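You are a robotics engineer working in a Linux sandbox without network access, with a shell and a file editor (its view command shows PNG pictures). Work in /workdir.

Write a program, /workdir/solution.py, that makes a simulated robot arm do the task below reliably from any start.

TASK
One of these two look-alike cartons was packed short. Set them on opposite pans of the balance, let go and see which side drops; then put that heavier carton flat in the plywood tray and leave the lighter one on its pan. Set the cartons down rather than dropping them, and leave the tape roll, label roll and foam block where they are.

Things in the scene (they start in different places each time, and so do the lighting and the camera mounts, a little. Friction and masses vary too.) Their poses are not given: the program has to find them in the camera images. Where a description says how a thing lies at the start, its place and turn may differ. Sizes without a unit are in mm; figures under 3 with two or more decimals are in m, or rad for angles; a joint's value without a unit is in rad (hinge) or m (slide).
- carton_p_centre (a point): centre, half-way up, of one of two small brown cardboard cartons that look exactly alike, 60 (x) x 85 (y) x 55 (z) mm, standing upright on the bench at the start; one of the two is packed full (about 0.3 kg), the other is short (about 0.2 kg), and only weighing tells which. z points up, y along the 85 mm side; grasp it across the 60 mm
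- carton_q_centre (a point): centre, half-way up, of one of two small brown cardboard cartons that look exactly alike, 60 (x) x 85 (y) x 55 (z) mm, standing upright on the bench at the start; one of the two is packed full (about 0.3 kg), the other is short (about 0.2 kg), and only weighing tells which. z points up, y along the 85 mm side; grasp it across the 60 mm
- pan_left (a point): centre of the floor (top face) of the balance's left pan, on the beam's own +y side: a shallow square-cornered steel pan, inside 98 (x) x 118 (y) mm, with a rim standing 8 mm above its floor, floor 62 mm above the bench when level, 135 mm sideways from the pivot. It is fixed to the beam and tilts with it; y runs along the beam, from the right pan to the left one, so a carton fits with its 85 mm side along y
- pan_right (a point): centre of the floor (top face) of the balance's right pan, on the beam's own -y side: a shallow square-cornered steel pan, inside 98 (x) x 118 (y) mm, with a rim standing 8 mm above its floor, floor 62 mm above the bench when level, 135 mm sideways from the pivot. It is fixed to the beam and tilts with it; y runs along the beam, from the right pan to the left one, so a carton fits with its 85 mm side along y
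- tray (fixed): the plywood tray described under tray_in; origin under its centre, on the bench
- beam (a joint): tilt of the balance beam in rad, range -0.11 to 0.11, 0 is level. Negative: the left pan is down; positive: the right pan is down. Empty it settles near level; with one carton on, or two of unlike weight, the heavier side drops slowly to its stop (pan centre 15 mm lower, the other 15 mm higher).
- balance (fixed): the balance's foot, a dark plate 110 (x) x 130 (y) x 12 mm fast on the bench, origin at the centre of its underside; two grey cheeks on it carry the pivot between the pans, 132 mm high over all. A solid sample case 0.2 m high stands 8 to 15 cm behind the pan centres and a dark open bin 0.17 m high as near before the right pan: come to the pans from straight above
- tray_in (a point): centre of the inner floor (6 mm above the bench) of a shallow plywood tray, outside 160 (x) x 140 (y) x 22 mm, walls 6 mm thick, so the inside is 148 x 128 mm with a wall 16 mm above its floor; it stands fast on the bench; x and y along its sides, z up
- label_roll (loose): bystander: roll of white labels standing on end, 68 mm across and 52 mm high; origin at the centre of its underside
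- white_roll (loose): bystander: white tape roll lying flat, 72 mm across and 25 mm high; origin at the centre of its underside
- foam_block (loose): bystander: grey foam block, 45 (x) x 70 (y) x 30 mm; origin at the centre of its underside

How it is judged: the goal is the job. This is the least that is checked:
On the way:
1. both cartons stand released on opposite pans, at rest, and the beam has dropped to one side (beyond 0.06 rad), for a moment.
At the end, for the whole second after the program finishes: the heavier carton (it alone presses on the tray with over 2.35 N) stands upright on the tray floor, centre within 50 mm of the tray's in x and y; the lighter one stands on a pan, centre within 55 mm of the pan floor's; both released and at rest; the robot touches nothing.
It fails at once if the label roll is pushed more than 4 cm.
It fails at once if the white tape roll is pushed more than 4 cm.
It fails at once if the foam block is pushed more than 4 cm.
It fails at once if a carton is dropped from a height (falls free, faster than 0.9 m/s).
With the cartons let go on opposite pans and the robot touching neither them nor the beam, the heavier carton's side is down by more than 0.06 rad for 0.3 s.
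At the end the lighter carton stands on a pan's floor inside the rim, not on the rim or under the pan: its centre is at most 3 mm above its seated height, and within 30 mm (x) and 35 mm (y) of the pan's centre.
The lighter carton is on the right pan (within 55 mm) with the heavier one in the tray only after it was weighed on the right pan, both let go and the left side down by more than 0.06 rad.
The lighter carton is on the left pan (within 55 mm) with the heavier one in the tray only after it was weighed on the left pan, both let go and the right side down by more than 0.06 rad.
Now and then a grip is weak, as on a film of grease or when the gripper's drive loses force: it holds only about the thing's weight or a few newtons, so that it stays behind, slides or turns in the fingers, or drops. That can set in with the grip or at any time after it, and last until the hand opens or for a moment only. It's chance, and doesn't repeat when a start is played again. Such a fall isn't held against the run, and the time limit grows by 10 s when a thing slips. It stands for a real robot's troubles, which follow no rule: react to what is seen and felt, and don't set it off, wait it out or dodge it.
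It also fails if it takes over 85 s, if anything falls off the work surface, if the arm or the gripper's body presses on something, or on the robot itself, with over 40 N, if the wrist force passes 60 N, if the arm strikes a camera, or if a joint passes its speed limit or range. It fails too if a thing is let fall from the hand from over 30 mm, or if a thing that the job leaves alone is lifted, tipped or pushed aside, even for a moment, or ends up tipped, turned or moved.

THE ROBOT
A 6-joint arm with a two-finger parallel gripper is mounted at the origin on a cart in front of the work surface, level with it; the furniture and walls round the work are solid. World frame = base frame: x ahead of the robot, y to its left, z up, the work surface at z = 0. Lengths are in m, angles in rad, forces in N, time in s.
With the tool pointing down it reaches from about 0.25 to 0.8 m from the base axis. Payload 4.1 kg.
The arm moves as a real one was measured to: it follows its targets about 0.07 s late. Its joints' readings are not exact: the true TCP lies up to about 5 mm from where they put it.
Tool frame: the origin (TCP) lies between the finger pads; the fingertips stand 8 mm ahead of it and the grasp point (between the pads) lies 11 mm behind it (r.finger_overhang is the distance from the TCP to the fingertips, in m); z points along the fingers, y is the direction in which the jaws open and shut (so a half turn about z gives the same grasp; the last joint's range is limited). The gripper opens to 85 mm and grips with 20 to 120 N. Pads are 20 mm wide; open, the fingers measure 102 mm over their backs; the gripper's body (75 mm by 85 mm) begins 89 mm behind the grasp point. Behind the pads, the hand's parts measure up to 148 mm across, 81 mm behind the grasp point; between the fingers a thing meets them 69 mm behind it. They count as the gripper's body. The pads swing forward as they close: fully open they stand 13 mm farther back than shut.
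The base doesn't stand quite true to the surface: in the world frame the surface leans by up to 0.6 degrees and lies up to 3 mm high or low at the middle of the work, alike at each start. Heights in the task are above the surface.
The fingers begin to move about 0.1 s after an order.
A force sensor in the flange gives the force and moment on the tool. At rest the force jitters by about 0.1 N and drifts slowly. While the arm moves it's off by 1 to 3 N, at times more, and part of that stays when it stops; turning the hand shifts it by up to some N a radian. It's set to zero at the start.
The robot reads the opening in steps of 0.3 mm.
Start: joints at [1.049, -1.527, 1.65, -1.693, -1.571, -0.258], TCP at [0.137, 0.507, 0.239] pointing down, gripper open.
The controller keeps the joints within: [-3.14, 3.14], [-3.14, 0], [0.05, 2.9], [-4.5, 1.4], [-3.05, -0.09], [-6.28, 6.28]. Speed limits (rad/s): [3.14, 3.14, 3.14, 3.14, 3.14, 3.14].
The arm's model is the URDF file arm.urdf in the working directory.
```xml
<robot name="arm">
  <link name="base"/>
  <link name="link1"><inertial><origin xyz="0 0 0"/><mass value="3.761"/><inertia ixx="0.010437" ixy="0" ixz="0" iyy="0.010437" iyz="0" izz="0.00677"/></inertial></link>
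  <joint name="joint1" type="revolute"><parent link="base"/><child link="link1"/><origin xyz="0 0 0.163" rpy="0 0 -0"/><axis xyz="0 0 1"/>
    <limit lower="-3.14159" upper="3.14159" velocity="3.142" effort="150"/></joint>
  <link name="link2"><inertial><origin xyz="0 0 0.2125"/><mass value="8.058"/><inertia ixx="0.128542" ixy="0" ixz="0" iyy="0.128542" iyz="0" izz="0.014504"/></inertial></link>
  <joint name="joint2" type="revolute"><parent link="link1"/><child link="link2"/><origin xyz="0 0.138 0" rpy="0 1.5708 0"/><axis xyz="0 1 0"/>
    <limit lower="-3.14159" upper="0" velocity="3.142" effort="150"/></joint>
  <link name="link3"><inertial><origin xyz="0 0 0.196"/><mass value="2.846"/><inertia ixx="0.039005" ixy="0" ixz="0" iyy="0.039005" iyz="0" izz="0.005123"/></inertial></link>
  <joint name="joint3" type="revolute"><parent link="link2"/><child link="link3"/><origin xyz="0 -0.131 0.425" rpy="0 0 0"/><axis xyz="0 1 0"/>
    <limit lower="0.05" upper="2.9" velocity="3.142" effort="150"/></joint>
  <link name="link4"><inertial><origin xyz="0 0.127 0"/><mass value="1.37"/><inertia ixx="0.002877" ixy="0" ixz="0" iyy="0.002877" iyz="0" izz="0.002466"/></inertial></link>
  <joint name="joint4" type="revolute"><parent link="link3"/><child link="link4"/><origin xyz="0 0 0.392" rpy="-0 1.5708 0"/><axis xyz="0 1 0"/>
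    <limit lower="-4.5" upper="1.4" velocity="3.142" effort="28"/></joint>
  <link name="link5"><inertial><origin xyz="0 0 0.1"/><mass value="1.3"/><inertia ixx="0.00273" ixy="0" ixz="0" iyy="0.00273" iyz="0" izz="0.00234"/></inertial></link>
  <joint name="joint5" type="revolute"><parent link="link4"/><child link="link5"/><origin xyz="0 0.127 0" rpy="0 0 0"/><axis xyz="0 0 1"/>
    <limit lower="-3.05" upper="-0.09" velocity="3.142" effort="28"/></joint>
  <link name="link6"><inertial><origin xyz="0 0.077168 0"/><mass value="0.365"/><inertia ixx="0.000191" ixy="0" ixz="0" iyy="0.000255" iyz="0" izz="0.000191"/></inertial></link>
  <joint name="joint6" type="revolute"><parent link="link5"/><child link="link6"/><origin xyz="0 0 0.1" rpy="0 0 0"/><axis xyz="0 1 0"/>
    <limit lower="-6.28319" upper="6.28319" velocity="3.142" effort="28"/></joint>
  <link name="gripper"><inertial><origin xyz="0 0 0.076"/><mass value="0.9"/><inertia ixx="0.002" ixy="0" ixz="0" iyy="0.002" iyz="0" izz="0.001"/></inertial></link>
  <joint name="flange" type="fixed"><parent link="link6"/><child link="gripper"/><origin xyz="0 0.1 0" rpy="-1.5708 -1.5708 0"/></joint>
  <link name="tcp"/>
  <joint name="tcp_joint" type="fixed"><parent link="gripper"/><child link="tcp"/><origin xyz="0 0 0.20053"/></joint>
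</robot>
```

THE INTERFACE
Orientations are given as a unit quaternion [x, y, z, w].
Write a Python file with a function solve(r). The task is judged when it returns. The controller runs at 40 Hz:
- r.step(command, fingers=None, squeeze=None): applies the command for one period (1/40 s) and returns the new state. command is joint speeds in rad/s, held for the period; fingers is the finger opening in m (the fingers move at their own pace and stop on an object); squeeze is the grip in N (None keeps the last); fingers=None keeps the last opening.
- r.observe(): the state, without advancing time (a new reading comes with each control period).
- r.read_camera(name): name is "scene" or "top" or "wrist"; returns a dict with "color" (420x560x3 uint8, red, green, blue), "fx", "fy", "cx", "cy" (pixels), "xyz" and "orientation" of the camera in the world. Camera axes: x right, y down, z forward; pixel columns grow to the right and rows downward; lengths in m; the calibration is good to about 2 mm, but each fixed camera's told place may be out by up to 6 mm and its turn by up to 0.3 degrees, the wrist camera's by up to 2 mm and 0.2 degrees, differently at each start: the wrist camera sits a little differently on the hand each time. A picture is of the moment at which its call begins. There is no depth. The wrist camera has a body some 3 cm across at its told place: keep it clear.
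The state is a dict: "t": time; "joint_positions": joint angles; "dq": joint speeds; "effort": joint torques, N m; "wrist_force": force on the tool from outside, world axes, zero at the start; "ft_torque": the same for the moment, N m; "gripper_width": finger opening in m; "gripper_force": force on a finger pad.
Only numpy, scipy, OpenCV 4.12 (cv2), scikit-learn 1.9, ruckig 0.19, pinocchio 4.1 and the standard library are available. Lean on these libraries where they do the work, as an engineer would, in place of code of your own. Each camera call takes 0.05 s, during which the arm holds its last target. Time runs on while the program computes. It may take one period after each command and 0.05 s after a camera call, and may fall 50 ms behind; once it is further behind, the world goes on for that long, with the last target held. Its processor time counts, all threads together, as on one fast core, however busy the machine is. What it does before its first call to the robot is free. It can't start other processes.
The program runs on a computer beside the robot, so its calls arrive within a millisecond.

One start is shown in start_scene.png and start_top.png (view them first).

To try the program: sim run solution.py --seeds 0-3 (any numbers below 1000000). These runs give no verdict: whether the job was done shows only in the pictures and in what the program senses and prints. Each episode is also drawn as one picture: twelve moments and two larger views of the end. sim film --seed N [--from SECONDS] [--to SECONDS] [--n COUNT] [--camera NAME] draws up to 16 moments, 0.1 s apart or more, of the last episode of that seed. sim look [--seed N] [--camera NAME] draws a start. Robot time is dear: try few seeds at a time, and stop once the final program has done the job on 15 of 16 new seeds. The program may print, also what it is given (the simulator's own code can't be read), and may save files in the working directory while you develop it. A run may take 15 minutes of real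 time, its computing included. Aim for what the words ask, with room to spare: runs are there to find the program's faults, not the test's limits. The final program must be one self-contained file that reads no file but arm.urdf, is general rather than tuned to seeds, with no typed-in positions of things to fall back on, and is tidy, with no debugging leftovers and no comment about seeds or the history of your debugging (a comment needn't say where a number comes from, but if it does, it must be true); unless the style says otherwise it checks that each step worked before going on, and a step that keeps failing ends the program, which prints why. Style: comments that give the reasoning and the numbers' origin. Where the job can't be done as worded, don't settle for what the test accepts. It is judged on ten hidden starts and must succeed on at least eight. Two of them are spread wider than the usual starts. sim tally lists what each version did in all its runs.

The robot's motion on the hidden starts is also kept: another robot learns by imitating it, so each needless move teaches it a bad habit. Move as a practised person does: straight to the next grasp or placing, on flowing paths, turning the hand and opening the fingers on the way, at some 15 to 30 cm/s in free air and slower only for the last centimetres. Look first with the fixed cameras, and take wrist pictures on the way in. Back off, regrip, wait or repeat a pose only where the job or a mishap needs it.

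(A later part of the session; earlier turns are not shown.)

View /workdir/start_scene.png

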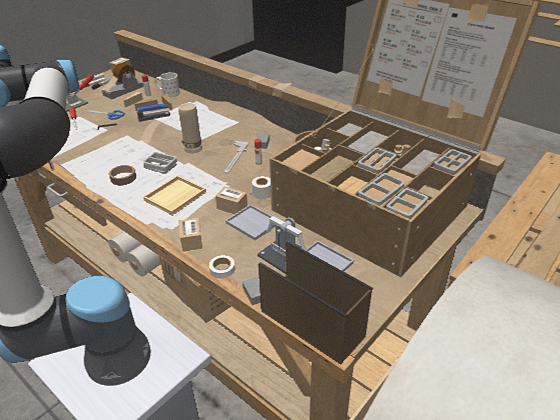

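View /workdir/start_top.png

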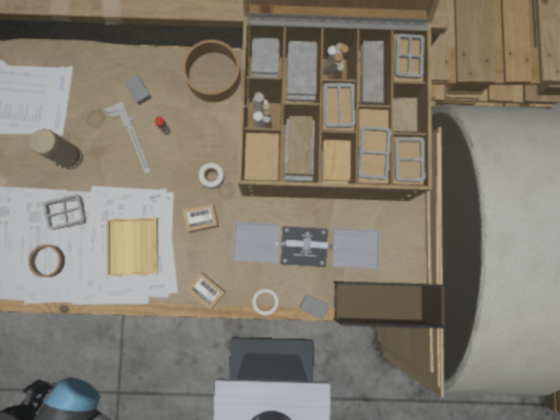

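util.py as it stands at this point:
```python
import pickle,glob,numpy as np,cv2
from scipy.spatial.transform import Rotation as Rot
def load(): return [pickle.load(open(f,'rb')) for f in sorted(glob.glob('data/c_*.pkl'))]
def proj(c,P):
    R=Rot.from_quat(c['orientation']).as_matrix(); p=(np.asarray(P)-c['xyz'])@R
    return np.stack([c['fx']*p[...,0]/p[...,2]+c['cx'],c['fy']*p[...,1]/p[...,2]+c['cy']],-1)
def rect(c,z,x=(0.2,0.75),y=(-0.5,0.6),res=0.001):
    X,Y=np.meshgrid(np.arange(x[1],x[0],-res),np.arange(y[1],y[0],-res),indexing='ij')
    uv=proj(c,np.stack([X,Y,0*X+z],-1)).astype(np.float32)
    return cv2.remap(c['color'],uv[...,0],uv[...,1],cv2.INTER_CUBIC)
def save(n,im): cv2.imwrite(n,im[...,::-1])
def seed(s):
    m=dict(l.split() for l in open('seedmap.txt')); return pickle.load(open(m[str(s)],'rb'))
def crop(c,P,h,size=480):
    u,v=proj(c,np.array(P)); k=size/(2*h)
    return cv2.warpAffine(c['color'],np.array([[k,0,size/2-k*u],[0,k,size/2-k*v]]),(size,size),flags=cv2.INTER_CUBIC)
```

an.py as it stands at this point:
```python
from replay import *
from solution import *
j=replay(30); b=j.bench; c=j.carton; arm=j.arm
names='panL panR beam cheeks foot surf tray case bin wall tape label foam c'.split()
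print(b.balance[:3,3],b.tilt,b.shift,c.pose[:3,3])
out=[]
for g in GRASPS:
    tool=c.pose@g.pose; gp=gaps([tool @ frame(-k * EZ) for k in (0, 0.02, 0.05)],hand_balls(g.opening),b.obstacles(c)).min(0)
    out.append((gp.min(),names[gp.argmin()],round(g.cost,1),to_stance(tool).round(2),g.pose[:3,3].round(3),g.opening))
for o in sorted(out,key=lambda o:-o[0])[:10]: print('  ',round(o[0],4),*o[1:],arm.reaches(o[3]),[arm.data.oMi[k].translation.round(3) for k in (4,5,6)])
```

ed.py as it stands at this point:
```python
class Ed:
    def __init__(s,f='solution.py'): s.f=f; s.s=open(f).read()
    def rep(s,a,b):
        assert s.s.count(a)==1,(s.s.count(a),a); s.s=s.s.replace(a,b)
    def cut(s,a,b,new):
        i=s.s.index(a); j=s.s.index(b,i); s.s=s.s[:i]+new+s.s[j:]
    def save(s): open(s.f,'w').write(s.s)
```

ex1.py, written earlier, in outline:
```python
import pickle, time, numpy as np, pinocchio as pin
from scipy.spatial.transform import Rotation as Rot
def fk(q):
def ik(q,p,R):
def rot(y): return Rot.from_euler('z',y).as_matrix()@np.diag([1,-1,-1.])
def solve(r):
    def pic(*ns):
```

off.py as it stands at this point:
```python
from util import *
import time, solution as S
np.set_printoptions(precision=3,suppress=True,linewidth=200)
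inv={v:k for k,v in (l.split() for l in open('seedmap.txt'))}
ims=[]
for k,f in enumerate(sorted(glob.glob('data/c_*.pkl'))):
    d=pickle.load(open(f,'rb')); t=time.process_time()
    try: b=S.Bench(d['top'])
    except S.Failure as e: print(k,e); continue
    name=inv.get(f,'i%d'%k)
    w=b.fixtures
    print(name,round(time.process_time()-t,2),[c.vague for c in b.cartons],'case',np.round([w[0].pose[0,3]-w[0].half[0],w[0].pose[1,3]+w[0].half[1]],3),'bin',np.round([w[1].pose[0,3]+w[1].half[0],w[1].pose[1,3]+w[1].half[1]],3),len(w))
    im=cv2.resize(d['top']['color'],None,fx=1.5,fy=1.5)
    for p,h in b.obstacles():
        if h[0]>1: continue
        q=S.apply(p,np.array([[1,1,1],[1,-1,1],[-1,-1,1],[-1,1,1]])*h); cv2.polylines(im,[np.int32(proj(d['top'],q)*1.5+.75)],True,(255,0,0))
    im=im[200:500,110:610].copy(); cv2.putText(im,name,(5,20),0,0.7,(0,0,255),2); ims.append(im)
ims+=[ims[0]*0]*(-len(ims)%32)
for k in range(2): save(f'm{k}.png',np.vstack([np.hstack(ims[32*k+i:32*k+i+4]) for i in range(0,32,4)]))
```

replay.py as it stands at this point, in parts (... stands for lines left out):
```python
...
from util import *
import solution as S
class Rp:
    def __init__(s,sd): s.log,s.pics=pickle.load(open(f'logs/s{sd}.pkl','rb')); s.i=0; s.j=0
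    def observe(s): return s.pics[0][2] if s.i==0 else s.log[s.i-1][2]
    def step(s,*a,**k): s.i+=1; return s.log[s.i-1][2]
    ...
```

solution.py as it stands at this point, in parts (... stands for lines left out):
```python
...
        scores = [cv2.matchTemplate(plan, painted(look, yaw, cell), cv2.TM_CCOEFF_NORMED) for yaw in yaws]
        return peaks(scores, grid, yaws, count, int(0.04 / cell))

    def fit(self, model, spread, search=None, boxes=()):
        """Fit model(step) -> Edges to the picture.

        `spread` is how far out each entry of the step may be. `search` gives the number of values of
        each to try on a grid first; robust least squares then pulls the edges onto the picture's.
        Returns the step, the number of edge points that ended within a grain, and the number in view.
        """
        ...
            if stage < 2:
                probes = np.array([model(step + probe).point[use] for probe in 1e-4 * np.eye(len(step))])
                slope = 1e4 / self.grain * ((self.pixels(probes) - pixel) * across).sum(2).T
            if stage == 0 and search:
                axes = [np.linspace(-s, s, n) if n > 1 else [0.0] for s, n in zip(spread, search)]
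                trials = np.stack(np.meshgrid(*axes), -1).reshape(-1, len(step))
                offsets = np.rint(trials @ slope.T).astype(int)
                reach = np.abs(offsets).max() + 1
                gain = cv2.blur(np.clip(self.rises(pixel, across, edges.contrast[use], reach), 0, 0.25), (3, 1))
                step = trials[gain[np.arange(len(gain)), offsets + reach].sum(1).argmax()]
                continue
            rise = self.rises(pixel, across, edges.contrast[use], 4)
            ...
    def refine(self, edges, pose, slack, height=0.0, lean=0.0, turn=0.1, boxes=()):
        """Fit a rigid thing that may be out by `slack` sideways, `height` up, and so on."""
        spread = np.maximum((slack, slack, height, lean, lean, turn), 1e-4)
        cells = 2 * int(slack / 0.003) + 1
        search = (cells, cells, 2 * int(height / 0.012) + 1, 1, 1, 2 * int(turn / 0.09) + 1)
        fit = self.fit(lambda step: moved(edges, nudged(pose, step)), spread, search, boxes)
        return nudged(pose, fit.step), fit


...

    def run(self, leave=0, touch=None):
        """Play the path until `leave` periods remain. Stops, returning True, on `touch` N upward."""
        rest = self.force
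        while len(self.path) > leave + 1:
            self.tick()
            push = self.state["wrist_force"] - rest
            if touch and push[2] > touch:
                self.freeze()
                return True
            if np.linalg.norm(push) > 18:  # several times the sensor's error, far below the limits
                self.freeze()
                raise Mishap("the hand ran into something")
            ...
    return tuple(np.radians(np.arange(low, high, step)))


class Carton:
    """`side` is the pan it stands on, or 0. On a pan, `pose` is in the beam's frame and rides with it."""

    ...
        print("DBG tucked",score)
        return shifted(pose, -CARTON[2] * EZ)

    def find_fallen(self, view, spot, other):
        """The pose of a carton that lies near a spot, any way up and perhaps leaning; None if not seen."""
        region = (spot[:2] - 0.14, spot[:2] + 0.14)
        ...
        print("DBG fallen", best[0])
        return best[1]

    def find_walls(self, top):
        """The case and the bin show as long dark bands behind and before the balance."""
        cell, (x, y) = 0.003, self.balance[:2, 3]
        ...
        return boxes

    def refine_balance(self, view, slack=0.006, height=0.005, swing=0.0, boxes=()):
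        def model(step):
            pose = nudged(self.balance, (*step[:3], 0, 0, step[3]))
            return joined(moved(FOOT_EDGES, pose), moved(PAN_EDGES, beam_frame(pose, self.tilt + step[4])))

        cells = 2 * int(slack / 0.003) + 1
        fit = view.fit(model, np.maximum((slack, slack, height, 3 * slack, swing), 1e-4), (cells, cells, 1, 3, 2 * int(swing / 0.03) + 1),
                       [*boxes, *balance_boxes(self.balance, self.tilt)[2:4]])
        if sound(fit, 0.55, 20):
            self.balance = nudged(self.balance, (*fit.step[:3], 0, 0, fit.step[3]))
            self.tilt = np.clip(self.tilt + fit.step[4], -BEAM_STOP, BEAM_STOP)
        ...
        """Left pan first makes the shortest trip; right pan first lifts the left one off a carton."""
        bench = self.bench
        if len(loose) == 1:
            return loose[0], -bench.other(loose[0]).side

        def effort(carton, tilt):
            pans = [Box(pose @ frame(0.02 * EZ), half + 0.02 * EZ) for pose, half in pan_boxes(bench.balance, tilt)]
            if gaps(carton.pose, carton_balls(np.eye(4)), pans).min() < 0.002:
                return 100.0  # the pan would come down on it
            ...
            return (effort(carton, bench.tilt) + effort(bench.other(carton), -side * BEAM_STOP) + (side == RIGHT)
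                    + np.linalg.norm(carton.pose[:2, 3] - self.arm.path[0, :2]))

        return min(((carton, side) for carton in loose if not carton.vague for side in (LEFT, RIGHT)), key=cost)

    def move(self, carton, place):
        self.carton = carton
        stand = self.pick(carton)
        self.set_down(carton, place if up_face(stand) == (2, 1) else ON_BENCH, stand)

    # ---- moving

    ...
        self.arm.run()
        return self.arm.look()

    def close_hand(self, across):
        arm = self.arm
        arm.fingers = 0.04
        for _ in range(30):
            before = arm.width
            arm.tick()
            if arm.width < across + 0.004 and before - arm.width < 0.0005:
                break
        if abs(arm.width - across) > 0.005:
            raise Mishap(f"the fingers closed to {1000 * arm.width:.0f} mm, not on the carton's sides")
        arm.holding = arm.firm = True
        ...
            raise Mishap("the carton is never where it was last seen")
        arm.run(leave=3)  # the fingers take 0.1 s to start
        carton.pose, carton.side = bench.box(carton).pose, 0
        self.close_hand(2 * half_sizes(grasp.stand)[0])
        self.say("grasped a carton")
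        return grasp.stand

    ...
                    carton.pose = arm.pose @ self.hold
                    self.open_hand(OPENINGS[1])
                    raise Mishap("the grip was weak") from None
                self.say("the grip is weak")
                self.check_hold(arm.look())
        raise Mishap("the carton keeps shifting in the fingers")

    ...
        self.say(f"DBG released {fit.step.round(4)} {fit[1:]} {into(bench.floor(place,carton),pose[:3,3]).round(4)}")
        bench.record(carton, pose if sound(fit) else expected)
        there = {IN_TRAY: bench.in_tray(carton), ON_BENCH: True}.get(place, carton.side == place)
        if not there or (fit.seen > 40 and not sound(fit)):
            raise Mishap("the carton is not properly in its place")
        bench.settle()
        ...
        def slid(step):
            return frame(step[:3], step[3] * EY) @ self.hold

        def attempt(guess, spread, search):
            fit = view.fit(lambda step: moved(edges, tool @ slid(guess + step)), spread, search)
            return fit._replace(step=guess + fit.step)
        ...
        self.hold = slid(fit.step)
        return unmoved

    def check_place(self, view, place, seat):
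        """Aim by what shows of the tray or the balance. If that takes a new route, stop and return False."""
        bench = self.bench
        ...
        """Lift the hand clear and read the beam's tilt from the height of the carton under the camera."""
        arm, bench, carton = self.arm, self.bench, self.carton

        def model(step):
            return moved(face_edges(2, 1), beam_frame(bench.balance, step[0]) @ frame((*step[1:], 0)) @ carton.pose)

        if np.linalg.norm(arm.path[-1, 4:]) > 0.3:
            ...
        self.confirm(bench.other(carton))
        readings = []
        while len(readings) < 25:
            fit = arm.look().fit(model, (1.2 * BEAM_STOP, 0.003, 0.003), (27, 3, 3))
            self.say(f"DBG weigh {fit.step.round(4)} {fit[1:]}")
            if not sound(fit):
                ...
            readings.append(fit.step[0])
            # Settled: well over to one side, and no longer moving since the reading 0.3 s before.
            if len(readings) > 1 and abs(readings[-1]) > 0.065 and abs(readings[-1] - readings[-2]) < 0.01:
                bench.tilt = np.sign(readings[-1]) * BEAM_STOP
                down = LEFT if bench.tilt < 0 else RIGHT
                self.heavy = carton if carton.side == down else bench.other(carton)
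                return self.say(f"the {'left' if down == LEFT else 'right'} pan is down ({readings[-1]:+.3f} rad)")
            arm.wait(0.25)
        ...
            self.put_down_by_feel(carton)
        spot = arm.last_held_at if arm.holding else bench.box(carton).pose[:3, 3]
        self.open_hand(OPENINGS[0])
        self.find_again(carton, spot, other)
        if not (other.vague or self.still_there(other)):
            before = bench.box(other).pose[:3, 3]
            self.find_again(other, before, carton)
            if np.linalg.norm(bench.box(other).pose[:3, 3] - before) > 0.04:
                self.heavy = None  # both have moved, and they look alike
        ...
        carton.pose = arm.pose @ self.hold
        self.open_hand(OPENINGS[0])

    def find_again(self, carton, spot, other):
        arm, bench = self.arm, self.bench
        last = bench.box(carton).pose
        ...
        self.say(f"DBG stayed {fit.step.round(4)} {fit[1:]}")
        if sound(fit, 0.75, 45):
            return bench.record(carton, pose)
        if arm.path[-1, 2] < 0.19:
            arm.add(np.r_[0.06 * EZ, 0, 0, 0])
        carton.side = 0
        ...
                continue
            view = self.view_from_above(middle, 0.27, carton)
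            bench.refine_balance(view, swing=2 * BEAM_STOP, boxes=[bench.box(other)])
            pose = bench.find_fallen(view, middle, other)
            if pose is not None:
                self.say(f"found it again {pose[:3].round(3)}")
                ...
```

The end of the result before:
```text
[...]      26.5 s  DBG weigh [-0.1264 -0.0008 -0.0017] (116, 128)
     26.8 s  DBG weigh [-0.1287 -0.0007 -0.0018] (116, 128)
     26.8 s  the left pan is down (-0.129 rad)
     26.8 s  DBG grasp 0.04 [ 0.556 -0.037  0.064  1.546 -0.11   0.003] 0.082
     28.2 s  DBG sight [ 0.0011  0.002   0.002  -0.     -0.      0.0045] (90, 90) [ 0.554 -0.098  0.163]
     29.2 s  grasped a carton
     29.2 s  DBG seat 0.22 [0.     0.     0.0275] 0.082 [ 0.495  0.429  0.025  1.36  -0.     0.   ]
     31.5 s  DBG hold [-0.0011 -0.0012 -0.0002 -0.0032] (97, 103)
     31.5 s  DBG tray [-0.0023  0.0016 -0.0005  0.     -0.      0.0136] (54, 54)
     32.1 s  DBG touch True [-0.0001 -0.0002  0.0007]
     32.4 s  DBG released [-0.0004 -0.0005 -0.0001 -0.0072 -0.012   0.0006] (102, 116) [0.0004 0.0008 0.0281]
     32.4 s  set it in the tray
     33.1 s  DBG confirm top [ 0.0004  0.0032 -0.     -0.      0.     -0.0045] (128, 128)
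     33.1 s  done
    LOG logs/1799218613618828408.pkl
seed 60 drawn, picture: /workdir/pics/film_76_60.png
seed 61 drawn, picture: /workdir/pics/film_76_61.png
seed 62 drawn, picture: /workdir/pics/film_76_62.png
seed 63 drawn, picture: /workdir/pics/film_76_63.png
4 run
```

```bash
cd /workdir; cat > an.py <<'E'
from util import *
ims=[]
for sd,ts in ((61,[11.6]),(62,[17.0,18.3,21.4,26,27.7,28.8,30.5]),(63,[6.6,15.7,16.0]),(30,[20.0,20.9,23.0,15.5,12.6])):
    log,pics=pickle.load(open(f'logs/s{sd}.pkl','rb'))
    for t in ts:
        n,c,s=min((p for p in pics if p[0]=='wrist'),key=lambda p:abs(p[2]['t']-t)); im=c['color'].copy(); cv2.putText(im,'%d %.2f'%(sd,s['t']),(5,20),0,0.7,(255,0,0),2); ims.append(im)
save('a.png',np.vstack([np.hstack(ims[i:i+4]) for i in range(0,len(ims),4)]))
E
python3 an.py
```

View /workdir/a.png

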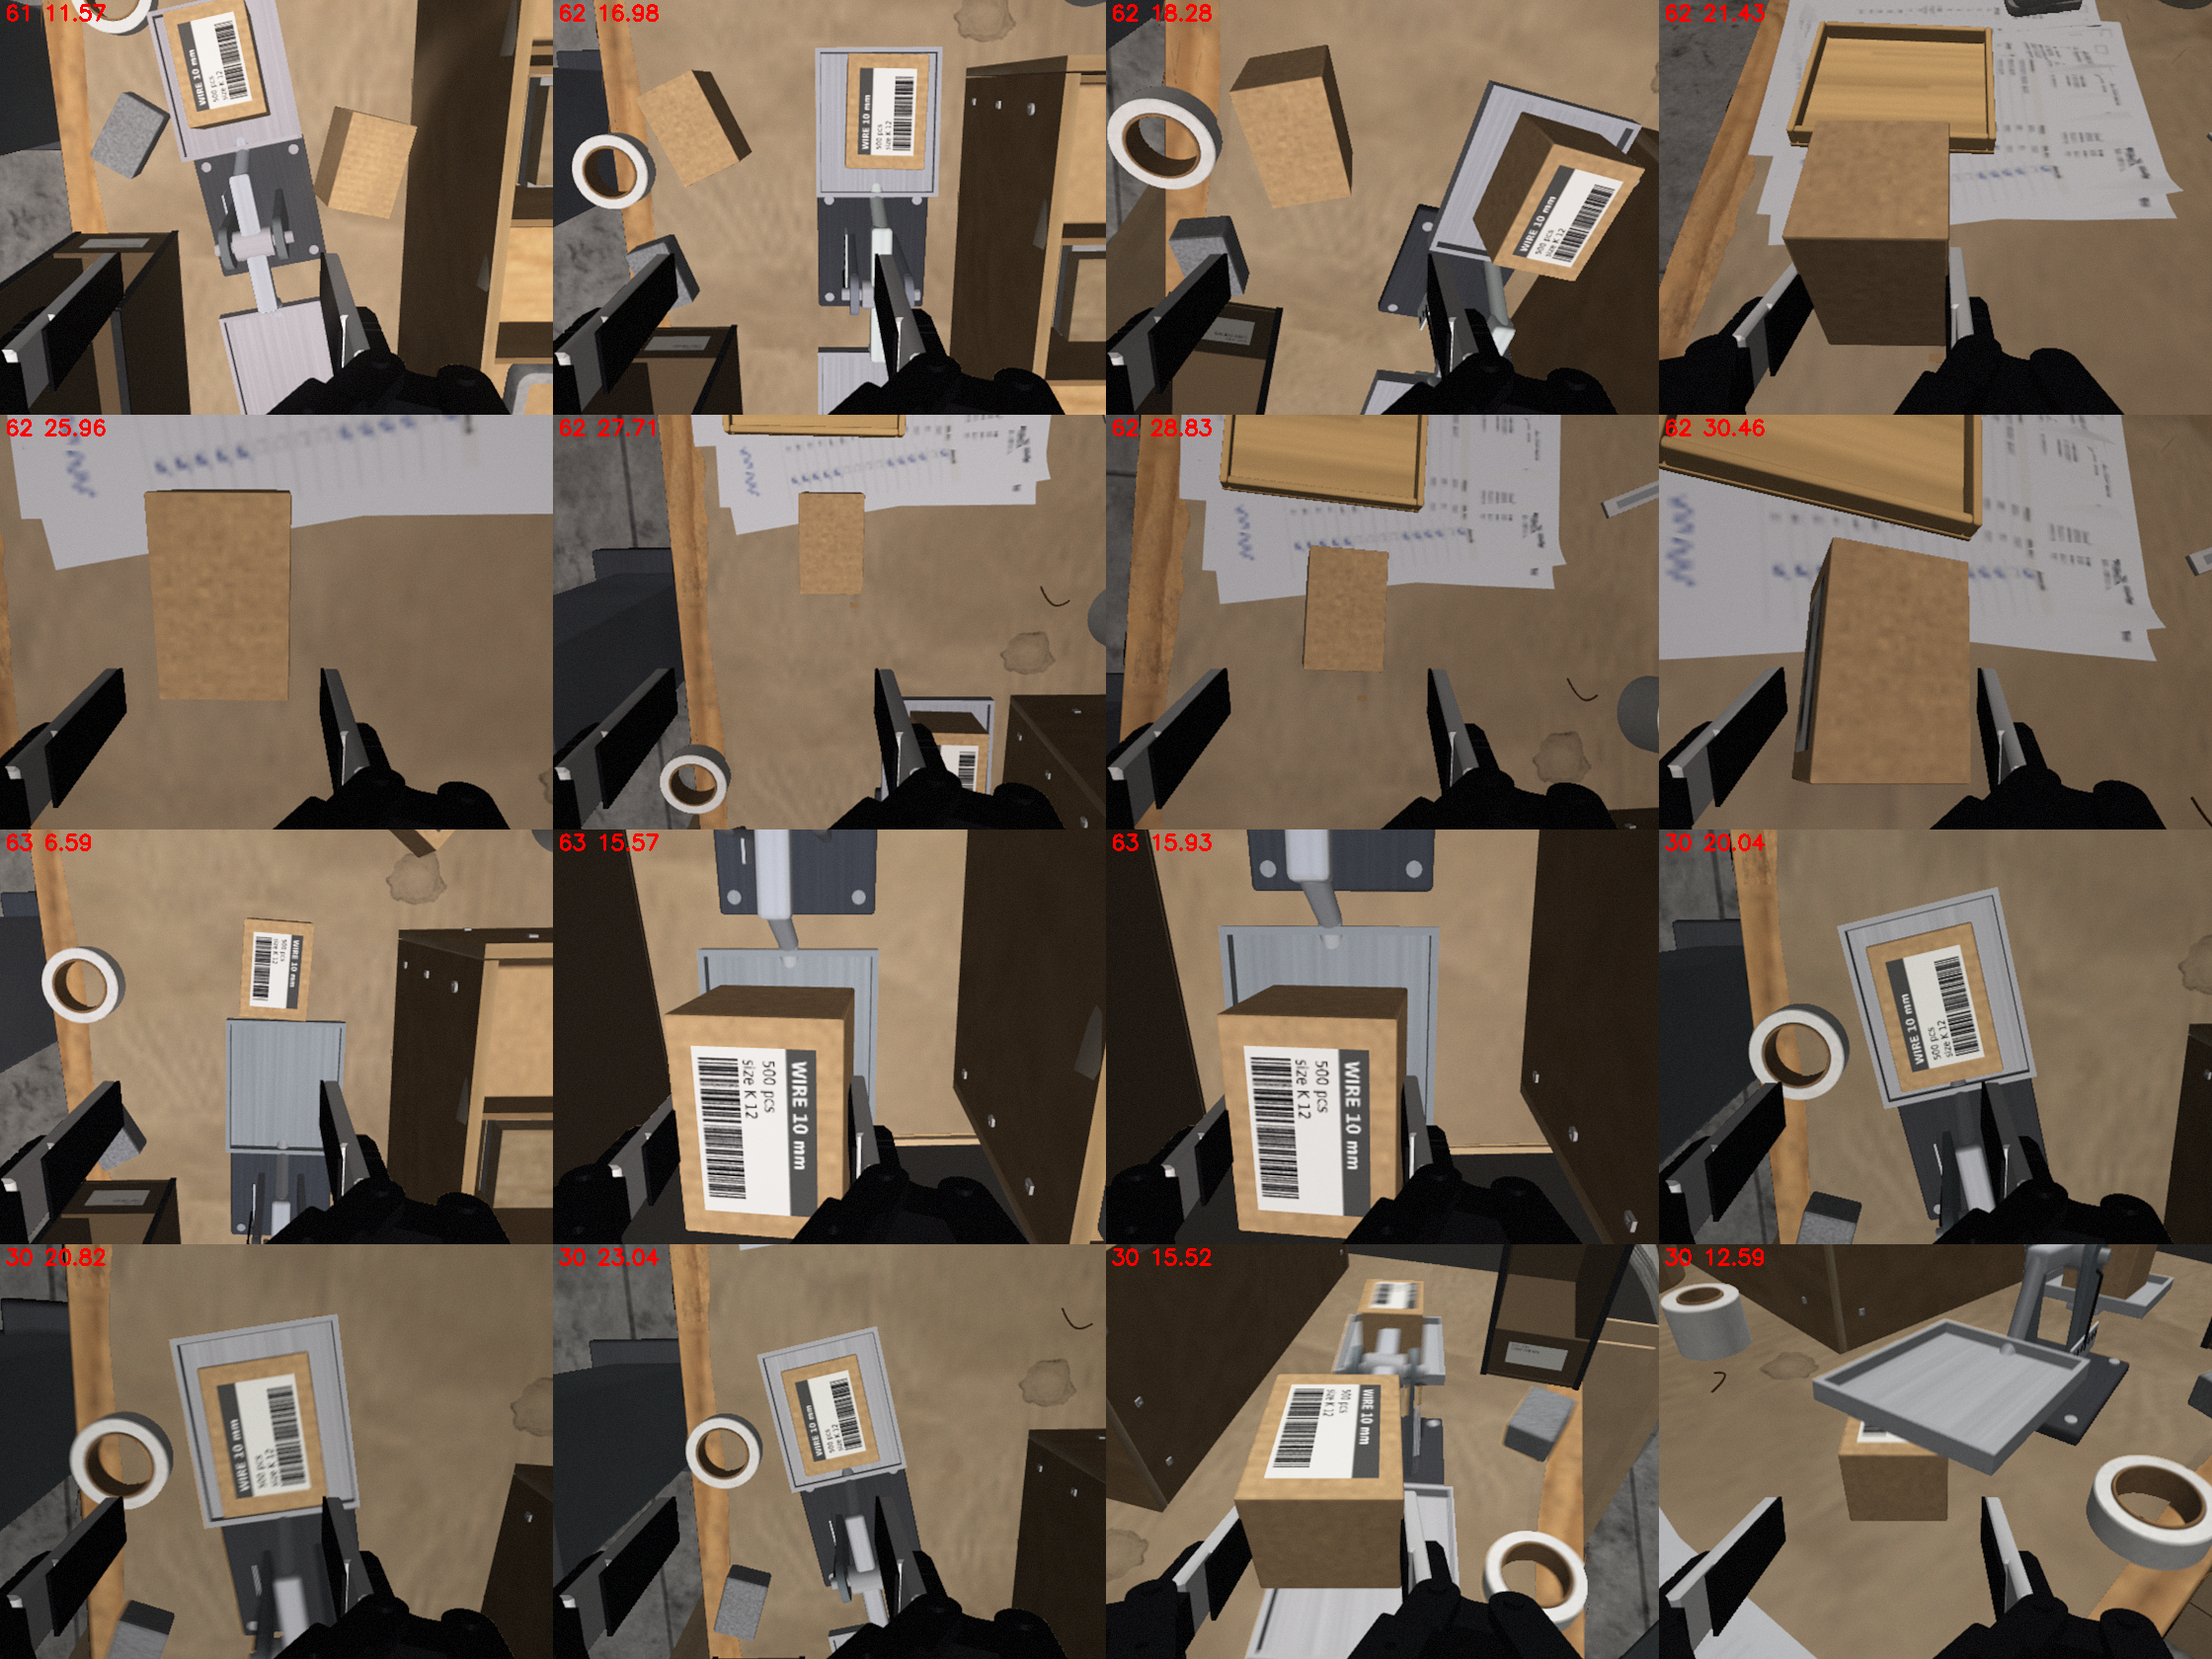

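```bash
cd /workdir; python3 - <<'E'
from ed import Ed
e=Ed()
# automatic search grid
e.rep("    def fit(self, model, spread, search=None, boxes=()):","    def fit(self, model, spread, search, boxes=()):")
e.rep('''`search` gives the number of values of
        each to try on a grid first; robust least squares then pulls the edges onto the picture's.''','''The entries listed in `search` are
        first tried on a grid; robust least squares then pulls the edges onto the picture's.''')
e.cut("            if stage == 0 and search:","                trials =",'''            if stage == 0:  # grid steps move the edges by 3.5 grains at most, well within the pull's reach
                counts = np.ceil(spread * np.percentile(np.abs(slope), 90, axis=0) / 3.5 - 0.5).astype(int)
                axes = [np.linspace(-s, s, 2 * n + 1) if n and k in search else [0.0]
                        for k, (s, n) in enumerate(zip(spread, counts))]
''')
e.rep('''                gain = cv2.blur(np.clip(self.rises(pixel, across, edges.contrast[use], reach), 0, 0.25), (3, 1))
''','''                gain = np.clip(self.rises(pixel, across, edges.contrast[use], reach), 0, 0.25)
                gain = cv2.blur(cv2.dilate(gain, np.ones((1, 3), np.uint8)), (3, 1))
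''')
e.cut("        cells = 2 * int(slack / 0.003) + 1\n        search =","        return nudged(pose, fit.step), fit",'''        fit = self.fit(lambda step: moved(edges, nudged(pose, step)), spread, (0, 1, 2, 5), boxes)
''')
e.cut("        cells = 2 * int(slack / 0.003) + 1\n        fit = view.fit(model","        if sound(fit, 0.55, 20):",'''        fit = view.fit(model, np.maximum((slack, slack, height, 3 * slack, swing), 1e-4), (0, 1, 3, 4),
                       [*boxes, *balance_boxes(self.balance, self.tilt)[2:4]])
''')
e.rep("(1.2 * BEAM_STOP, 0.003, 0.003), (27, 3, 3))","(1.4 * BEAM_STOP, 0.004, 0.004), (0, 1, 2))")
# hold
e.cut("        def attempt(guess, spread, search):","    def check_place",'''        def attempt(guess, spread):
            fit = view.fit(lambda step: moved(face_edges(2, 1), tool @ slid(guess + step)), spread, range(4))
            return fit._replace(step=guess + fit.step)

        fit = attempt(np.zeros(4), (0.005, 0.003, 0.005, 0.01))
        self.say(f"DBG hold {fit.step.round(4)} {fit[1:]}")
        if fit.seen < 40:  # a slanted hand hides the carton's top from its own camera
            return True
        unmoved = sound(fit, 0.6)
        if not unmoved:  # a weak grip lets it slide down between the pads, or swing about their axis
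            arm.brake()
            fit = max((attempt(np.array([0, 0, drop, swing]), (0.009, 0.001, 0.008, 0.1))
                       for drop in (0, 0.014, 0.028) for swing in np.linspace(-0.8, 0.8, 9)), key=merit)
            self.say(f"DBG hold2 {fit.step.round(4)} {fit[1:]}")
            if not (sound(fit, 0.6) and arm.has_carton):
                raise Mishap("the carton is no longer where it was in the fingers")
        self.hold = slid(fit.step)
        return unmoved

''')
e.rep('''                self.say("the grip is weak")
''','''                if not arm.has_carton:
                    raise Mishap("the carton slipped out of the fingers") from None
                self.say("the grip has weakened")
''')
e.rep('''            push = self.state["wrist_force"] - rest
            if touch and push[2] > touch:''','''            force = self.state["wrist_force"]
            if touch and force[2] - rest[2] > touch:''')
e.rep("            if np.linalg.norm(push) > 18:  # several times the sensor's error, far below the limits","            if np.linalg.norm(force) > limit:")
e.rep("        rest = self.force\n","""        rest = self.force
        # 22 N is well over the sensor's error and well under the task's limits. A fresh grasp can
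        # itself press the carton onto its support, which is let off as the hand rises.
        limit = max(22.0, np.linalg.norm(self.state["wrist_force"]) + 8)
""")
e.rep('''                bench.tilt = np.sign(readings[-1]) * BEAM_STOP
''','''                bench.tilt = np.sign(readings[-1]) * BEAM_STOP
                carton.pose = np.linalg.inv(bench.beam) @ riding(fit.step)
''')
e.rep('''        def model(step):
            return moved(face_edges(2, 1), beam_frame(bench.balance, step[0]) @ frame((*step[1:], 0)) @ carton.pose)
''','''        def riding(step):
            return beam_frame(bench.balance, step[0]) @ frame((*step[1:], 0)) @ carton.pose
''')
e.rep("fit = arm.look().fit(model, (1.4 * BEAM_STOP, 0.004, 0.004), (0, 1, 2))","fit = arm.look().fit(lambda step: moved(face_edges(2, 1), riding(step)),\n                                 (1.4 * BEAM_STOP, 0.004, 0.004), range(3))")
e.rep('''            return loose[0], -bench.other(loose[0]).side
''','''            return loose[0], -bench.other(loose[0]).side
        if loose[1].vague:
            return loose[0], RIGHT
''')
e.rep("for carton in loose if not carton.vague for side","for carton in loose for side")
e.cut("    def find_fallen(","    def find_walls",'''    def find_fallen(self, view, scene, spot, other):
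        """The pose of a carton that lies near a spot, any way up and perhaps leaning; None if not seen.

        The wrist `view` finds it. The `scene` view, which sees its sides, helps tell which way up it is.
        """
        hiding = [*balance_boxes(self.balance, self.tilt), *self.fixtures[:2]]
        supports = [(frame(self.shift[2] * EZ), np.inf), (self.floor(IN_TRAY), TRAY[:2])]
        supports += [(self.pan_floor(side, tilt), PAN) for side in (LEFT, RIGHT) for tilt in (-BEAM_STOP, BEAM_STOP)]

        def starts(face, attitude):
            """(Pose, freedom to lean) for each way that the carton could lie to show this face here."""
            sight = face[:3, 3] - view.eye
            half = CARTON[up_face(attitude)[0]]
            body = frame(-half * EZ) @ attitude
            for support, size in supports:
                eye, ray = into(support, view.eye), sight @ support[:3, :3]
                at = eye + ray * (2 * half - eye[2]) / ray[2]
                if np.all(np.abs(at[:2]) < size):
                    heading = support[:3, :3].T @ face[:3, 0]
                    yield support @ frame(at, np.arctan2(heading[1], heading[0]) * EZ) @ body, 0.0
            for turn, rise in (((0, 0, 0), 0), ((0, 0, 0), 0.1), *((0.4 * axis, 0) for axis in (EX, -EX, EY, -EY))):
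                yield shifted(face, -rise * sight) @ frame(turn=turn) @ body, 0.2

        def attempt(start, lean):
            pose, fit = view.refine(carton_edges(start), start, 0.006, 0.015 if lean else 0.002, lean, 0.13, hiding)
            sunk = (pose[2, 3] - np.abs(pose[2, :3]) @ CARTON) < self.shift[2] - 0.008
            # Leaning lets an outline fit more easily, so it has to fit clearly better to be believed.
            return -np.inf if sunk else merit(fit) - (0.2 * fit.seen if lean else 0), pose

        best, ways = (26, None), None  # a plain face has some 56 edge points: three in four must be found
        taken = view.pixels(self.box(other).pose[:3, 3] + CARTON[2] * EZ)
        for look, yaws, attitudes in FALLEN_LOOKS:
            for z in (0.065, 0.125):  # about the top of a carton on the bench, and of one on a pan
                for face, _ in view.find(look, (spot[:2] - 0.14, spot[:2] + 0.14), z, 0.004, yaws, 3):
                    if np.linalg.norm(view.pixels(face[:3, 3]) - taken) > 30:
                        for attitude in attitudes[:2]:
                            match = max(itertools.starmap(attempt, starts(face, attitude)), key=first)
                            if match[0] > best[0]:
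                                best, ways = match, [np.linalg.inv(attitude), attitudes]
            if best[0] > 60:  # more than a plain face could score
                return best[1]
        print("DBG fallen", best[0])
        if best[1] is None:
            return None

        def evidence(pose):
            return sum(merit(v.refine(carton_edges(pose), pose, slack, 0.002, turn=0.03, boxes=hiding)[1])
                       for v, slack in ((view, 0.002), (scene, 0.02)))

        base = best[1] @ ways[0]
        top = CARTON[up_face(ways[1][0])[0]]
        return max((base @ attitude for attitude in ways[1]), key=evidence)

''')
e.rep('''        top = CARTON[up_face(ways[1][0])[0]]
''','')
e.rep('''        best, ways = (26, None), None  # a plain face has some 56 edge points: three in four must be found''','''        best, ways = (26, None), []  # a plain face has some 56 edge points: three in four must be found''')
e.rep("best, ways = match, [np.linalg.inv(attitude), attitudes]","best, ways = match, [match[1] @ attitude.T @ way for way in attitudes]")
e.rep('''        if best[1] is None:
            return None

        def evidence''','''
        def evidence''')
e.rep('''        base = best[1] @ ways[0]
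        return max((base @ attitude for attitude in ways[1]), key=evidence)''','''        return max(ways, key=evidence, default=None)''')
e.rep("class Carton:",'''# What a fallen carton may show from above: a look, the yaws to try it at, and the attitudes that
# show it with the look's x across the face's short way (and toward the header, if there is a label).
FALLEN_LOOKS = (
    (CARTON_LOOK, turns(15), [np.eye(4), frame(turn=np.pi / 2 * EY)]),
    (PLAIN_SIDE_LOOK, turns(15, 0, 180),
     [frame(turn=yaw * EZ) @ frame(turn=roll * EY) for yaw in turns(180) for roll in (np.pi, -np.pi / 2)]),
    (PLAIN_END_LOOK, turns(15, 0, 90),
     [frame(turn=yaw * EZ) @ frame(turn=end * EX) for end in (np.pi / 2, -np.pi / 2) for yaw in turns(90)]))


class Carton:''')
e.rep("pose = bench.find_fallen(view, middle, other)",'pose = bench.find_fallen(view, View(arm.shoot("scene")), middle, other)')
e.cut("    def find_again(","        if arm.path[-1, 2] < 0.19:",'''    def find_again(self, carton, spot):
        """Most often the carton has simply stayed behind, in plain view from where the hand stopped."""
        bench = self.bench
        last = bench.box(carton).pose
        pose, fit = self.arm.look().refine(carton_edges(last), last, 0.012, 0.008, turn=0.2,
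                                           boxes=pan_boxes(bench.balance, bench.tilt))
        self.say(f"DBG stayed {fit.step.round(4)} {fit[1:]}")
        if sound(fit, 0.7, 30):
            bench.record(carton, pose)
        else:
            self.search(carton, spot)

    def search(self, carton, spot):
        """Look down on the spot where a carton fell, and failing that to either side of it."""
        arm, bench = self.arm, self.bench
        other = bench.other(carton)
''')
e.rep("self.find_again(carton, spot, other)","self.find_again(carton, spot)")
e.rep("self.find_again(other, before, carton)","self.find_again(other, before)")
e.rep('''        self.set_down(carton, place if up_face(stand) == (2, 1) else ON_BENCH, stand)
''','''        if up_face(stand) == (2, 1):
            self.set_down(carton, place, stand)
        else:
            self.set_down(carton, ON_BENCH, stand)
            self.search(carton, carton.pose[:3, 3])  # on end, it shows its labels for sure
''')
e.rep("if not there or (fit.seen > 40 and not sound(fit)):","if not there or (place != ON_BENCH and fit.seen > 40 and not sound(fit)):")
e.rep('''        self.close_hand(2 * half_sizes(grasp.stand)[0])
''','''        self.close_hand()
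''')
e.rep("def close_hand(self, across):","def close_hand(self):")
e.rep("if arm.width < across + 0.004 and before - arm.width < 0.0005:","if arm.width < OPENINGS[1] - 0.004 and before - arm.width < 0.0005:")
e.rep("if abs(arm.width - across) > 0.005:","if not 0.051 < arm.width < 0.064:  # 60 mm, or 55 on its side, less 2 mm that the pads give")
e.save()
E
cat > an.py <<'E'
from util import *
from solution import *
from ex1 import fk
import time
np.set_printoptions(precision=3,suppress=True,linewidth=200)
for sd,ts in ((61,[11.6]),(62,[17.0,27.7,32.3,39.7]),(63,[6.6]),(30,[23.0]),(24,[21.9,24.6])):
    log,pics=pickle.load(open(f'logs/s{sd}.pkl','rb'))
    b=Bench(pics[0][1]); b.register(np.array({61:(-.0015,.0035,-.0038),62:(.0104,.0019,-.0023),63:(.0102,.0099,-.0035),30:(.0142,.0067,-.003),24:(.0075,-.004,-.002)}[sd]))
    o=b.cartons[0]; o.side={61:1,62:1,63:0,30:-1,24:-1}[sd]
    if o.side: o.pose=frame((0,.135*o.side,.0895)); b.settle()
    else: o=b.cartons[1] if b.cartons[1].pose[0,3]>.65 else o
    if sd==30: b.tilt=-.11
    for t in ts:
        n,c,s=min((p for p in pics if p[0]=='wrist'),key=lambda p:abs(p[2]['t']-t)); T=fk(s['joint_positions']).homogeneous
        v=View(c,blockers=hand_blockers(T,s['gripper_width'])); sc=[p for p in pics if p[0]=='scene' and abs(p[2]['t']-t)<1]
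        t0=time.process_time(); p=b.find_fallen(v,View(sc[0][1]) if sc else v,T[:3,3]+(.02,0,0),o)
        print(sd,t,p is not None and (up_face(p),p[:3,3],p[2,:3],p[:3,1]),round(time.process_time()-t0,2))
E
python3 an.py; python3 off.py | awk '{print $3,$4}' | sort | uniq -c
```

```text
DBG fallen 40.8
61 11.6 ((0, 1), array([ 0.623, -0.084,  0.039]), array([ 0.987, -0.161,  0.011]), array([-0.194, -0.968, -0.161])) 5.1
DBG fallen 46
62 17.0 ((0, 1), array([0.422, 0.052, 0.027]), array([ 1., -0., -0.]), array([-0.424,  0.906, -0.   ])) 4.58
DBG fallen 56
62 27.7 ((0, 1), array([0.483, 0.27 , 0.027]), array([ 1.,  0., -0.]), array([0.008, 1.   , 0.   ])) 4.21
DBG fallen 56
62 32.3 ((0, 1), array([0.491, 0.273, 0.027]), array([ 1.,  0., -0.]), array([-0.006,  1.   ,  0.   ])) 4.82
DBG fallen 56
62 39.7 ((0, 1), array([0.469, 0.22 , 0.027]), array([ 1., -0., -0.]), array([ 0.077,  0.997, -0.   ])) 4.41
63 6.6 ((2, 1), array([0.553, 0.073, 0.024]), array([0., 0., 1.]), array([0.075, 0.997, 0.   ])) 2.41
DBG tucked 40014.5
30 23.0 ((2, 1), array([0.473, 0.136, 0.071]), array([0.005, 0.11 , 0.994]), array([ 0.225, -0.968,  0.11 ])) 2.14
DBG fallen 38
24 21.9 ((2, 1), array([0.506, 0.416, 0.026]), array([-0.,  0.,  1.]), array([-0.07 , -0.998,  0.   ])) 5.7
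24 24.6 ((2, 1), array([0.506, 0.415, 0.026]), array([0., 0., 1.]), array([-0.07 , -0.998,  0.   ])) 2.29
      1 155351.12 
      1 40116.875 
      1 73132.84 
     57 [False, False]
      3 [False, True]
```

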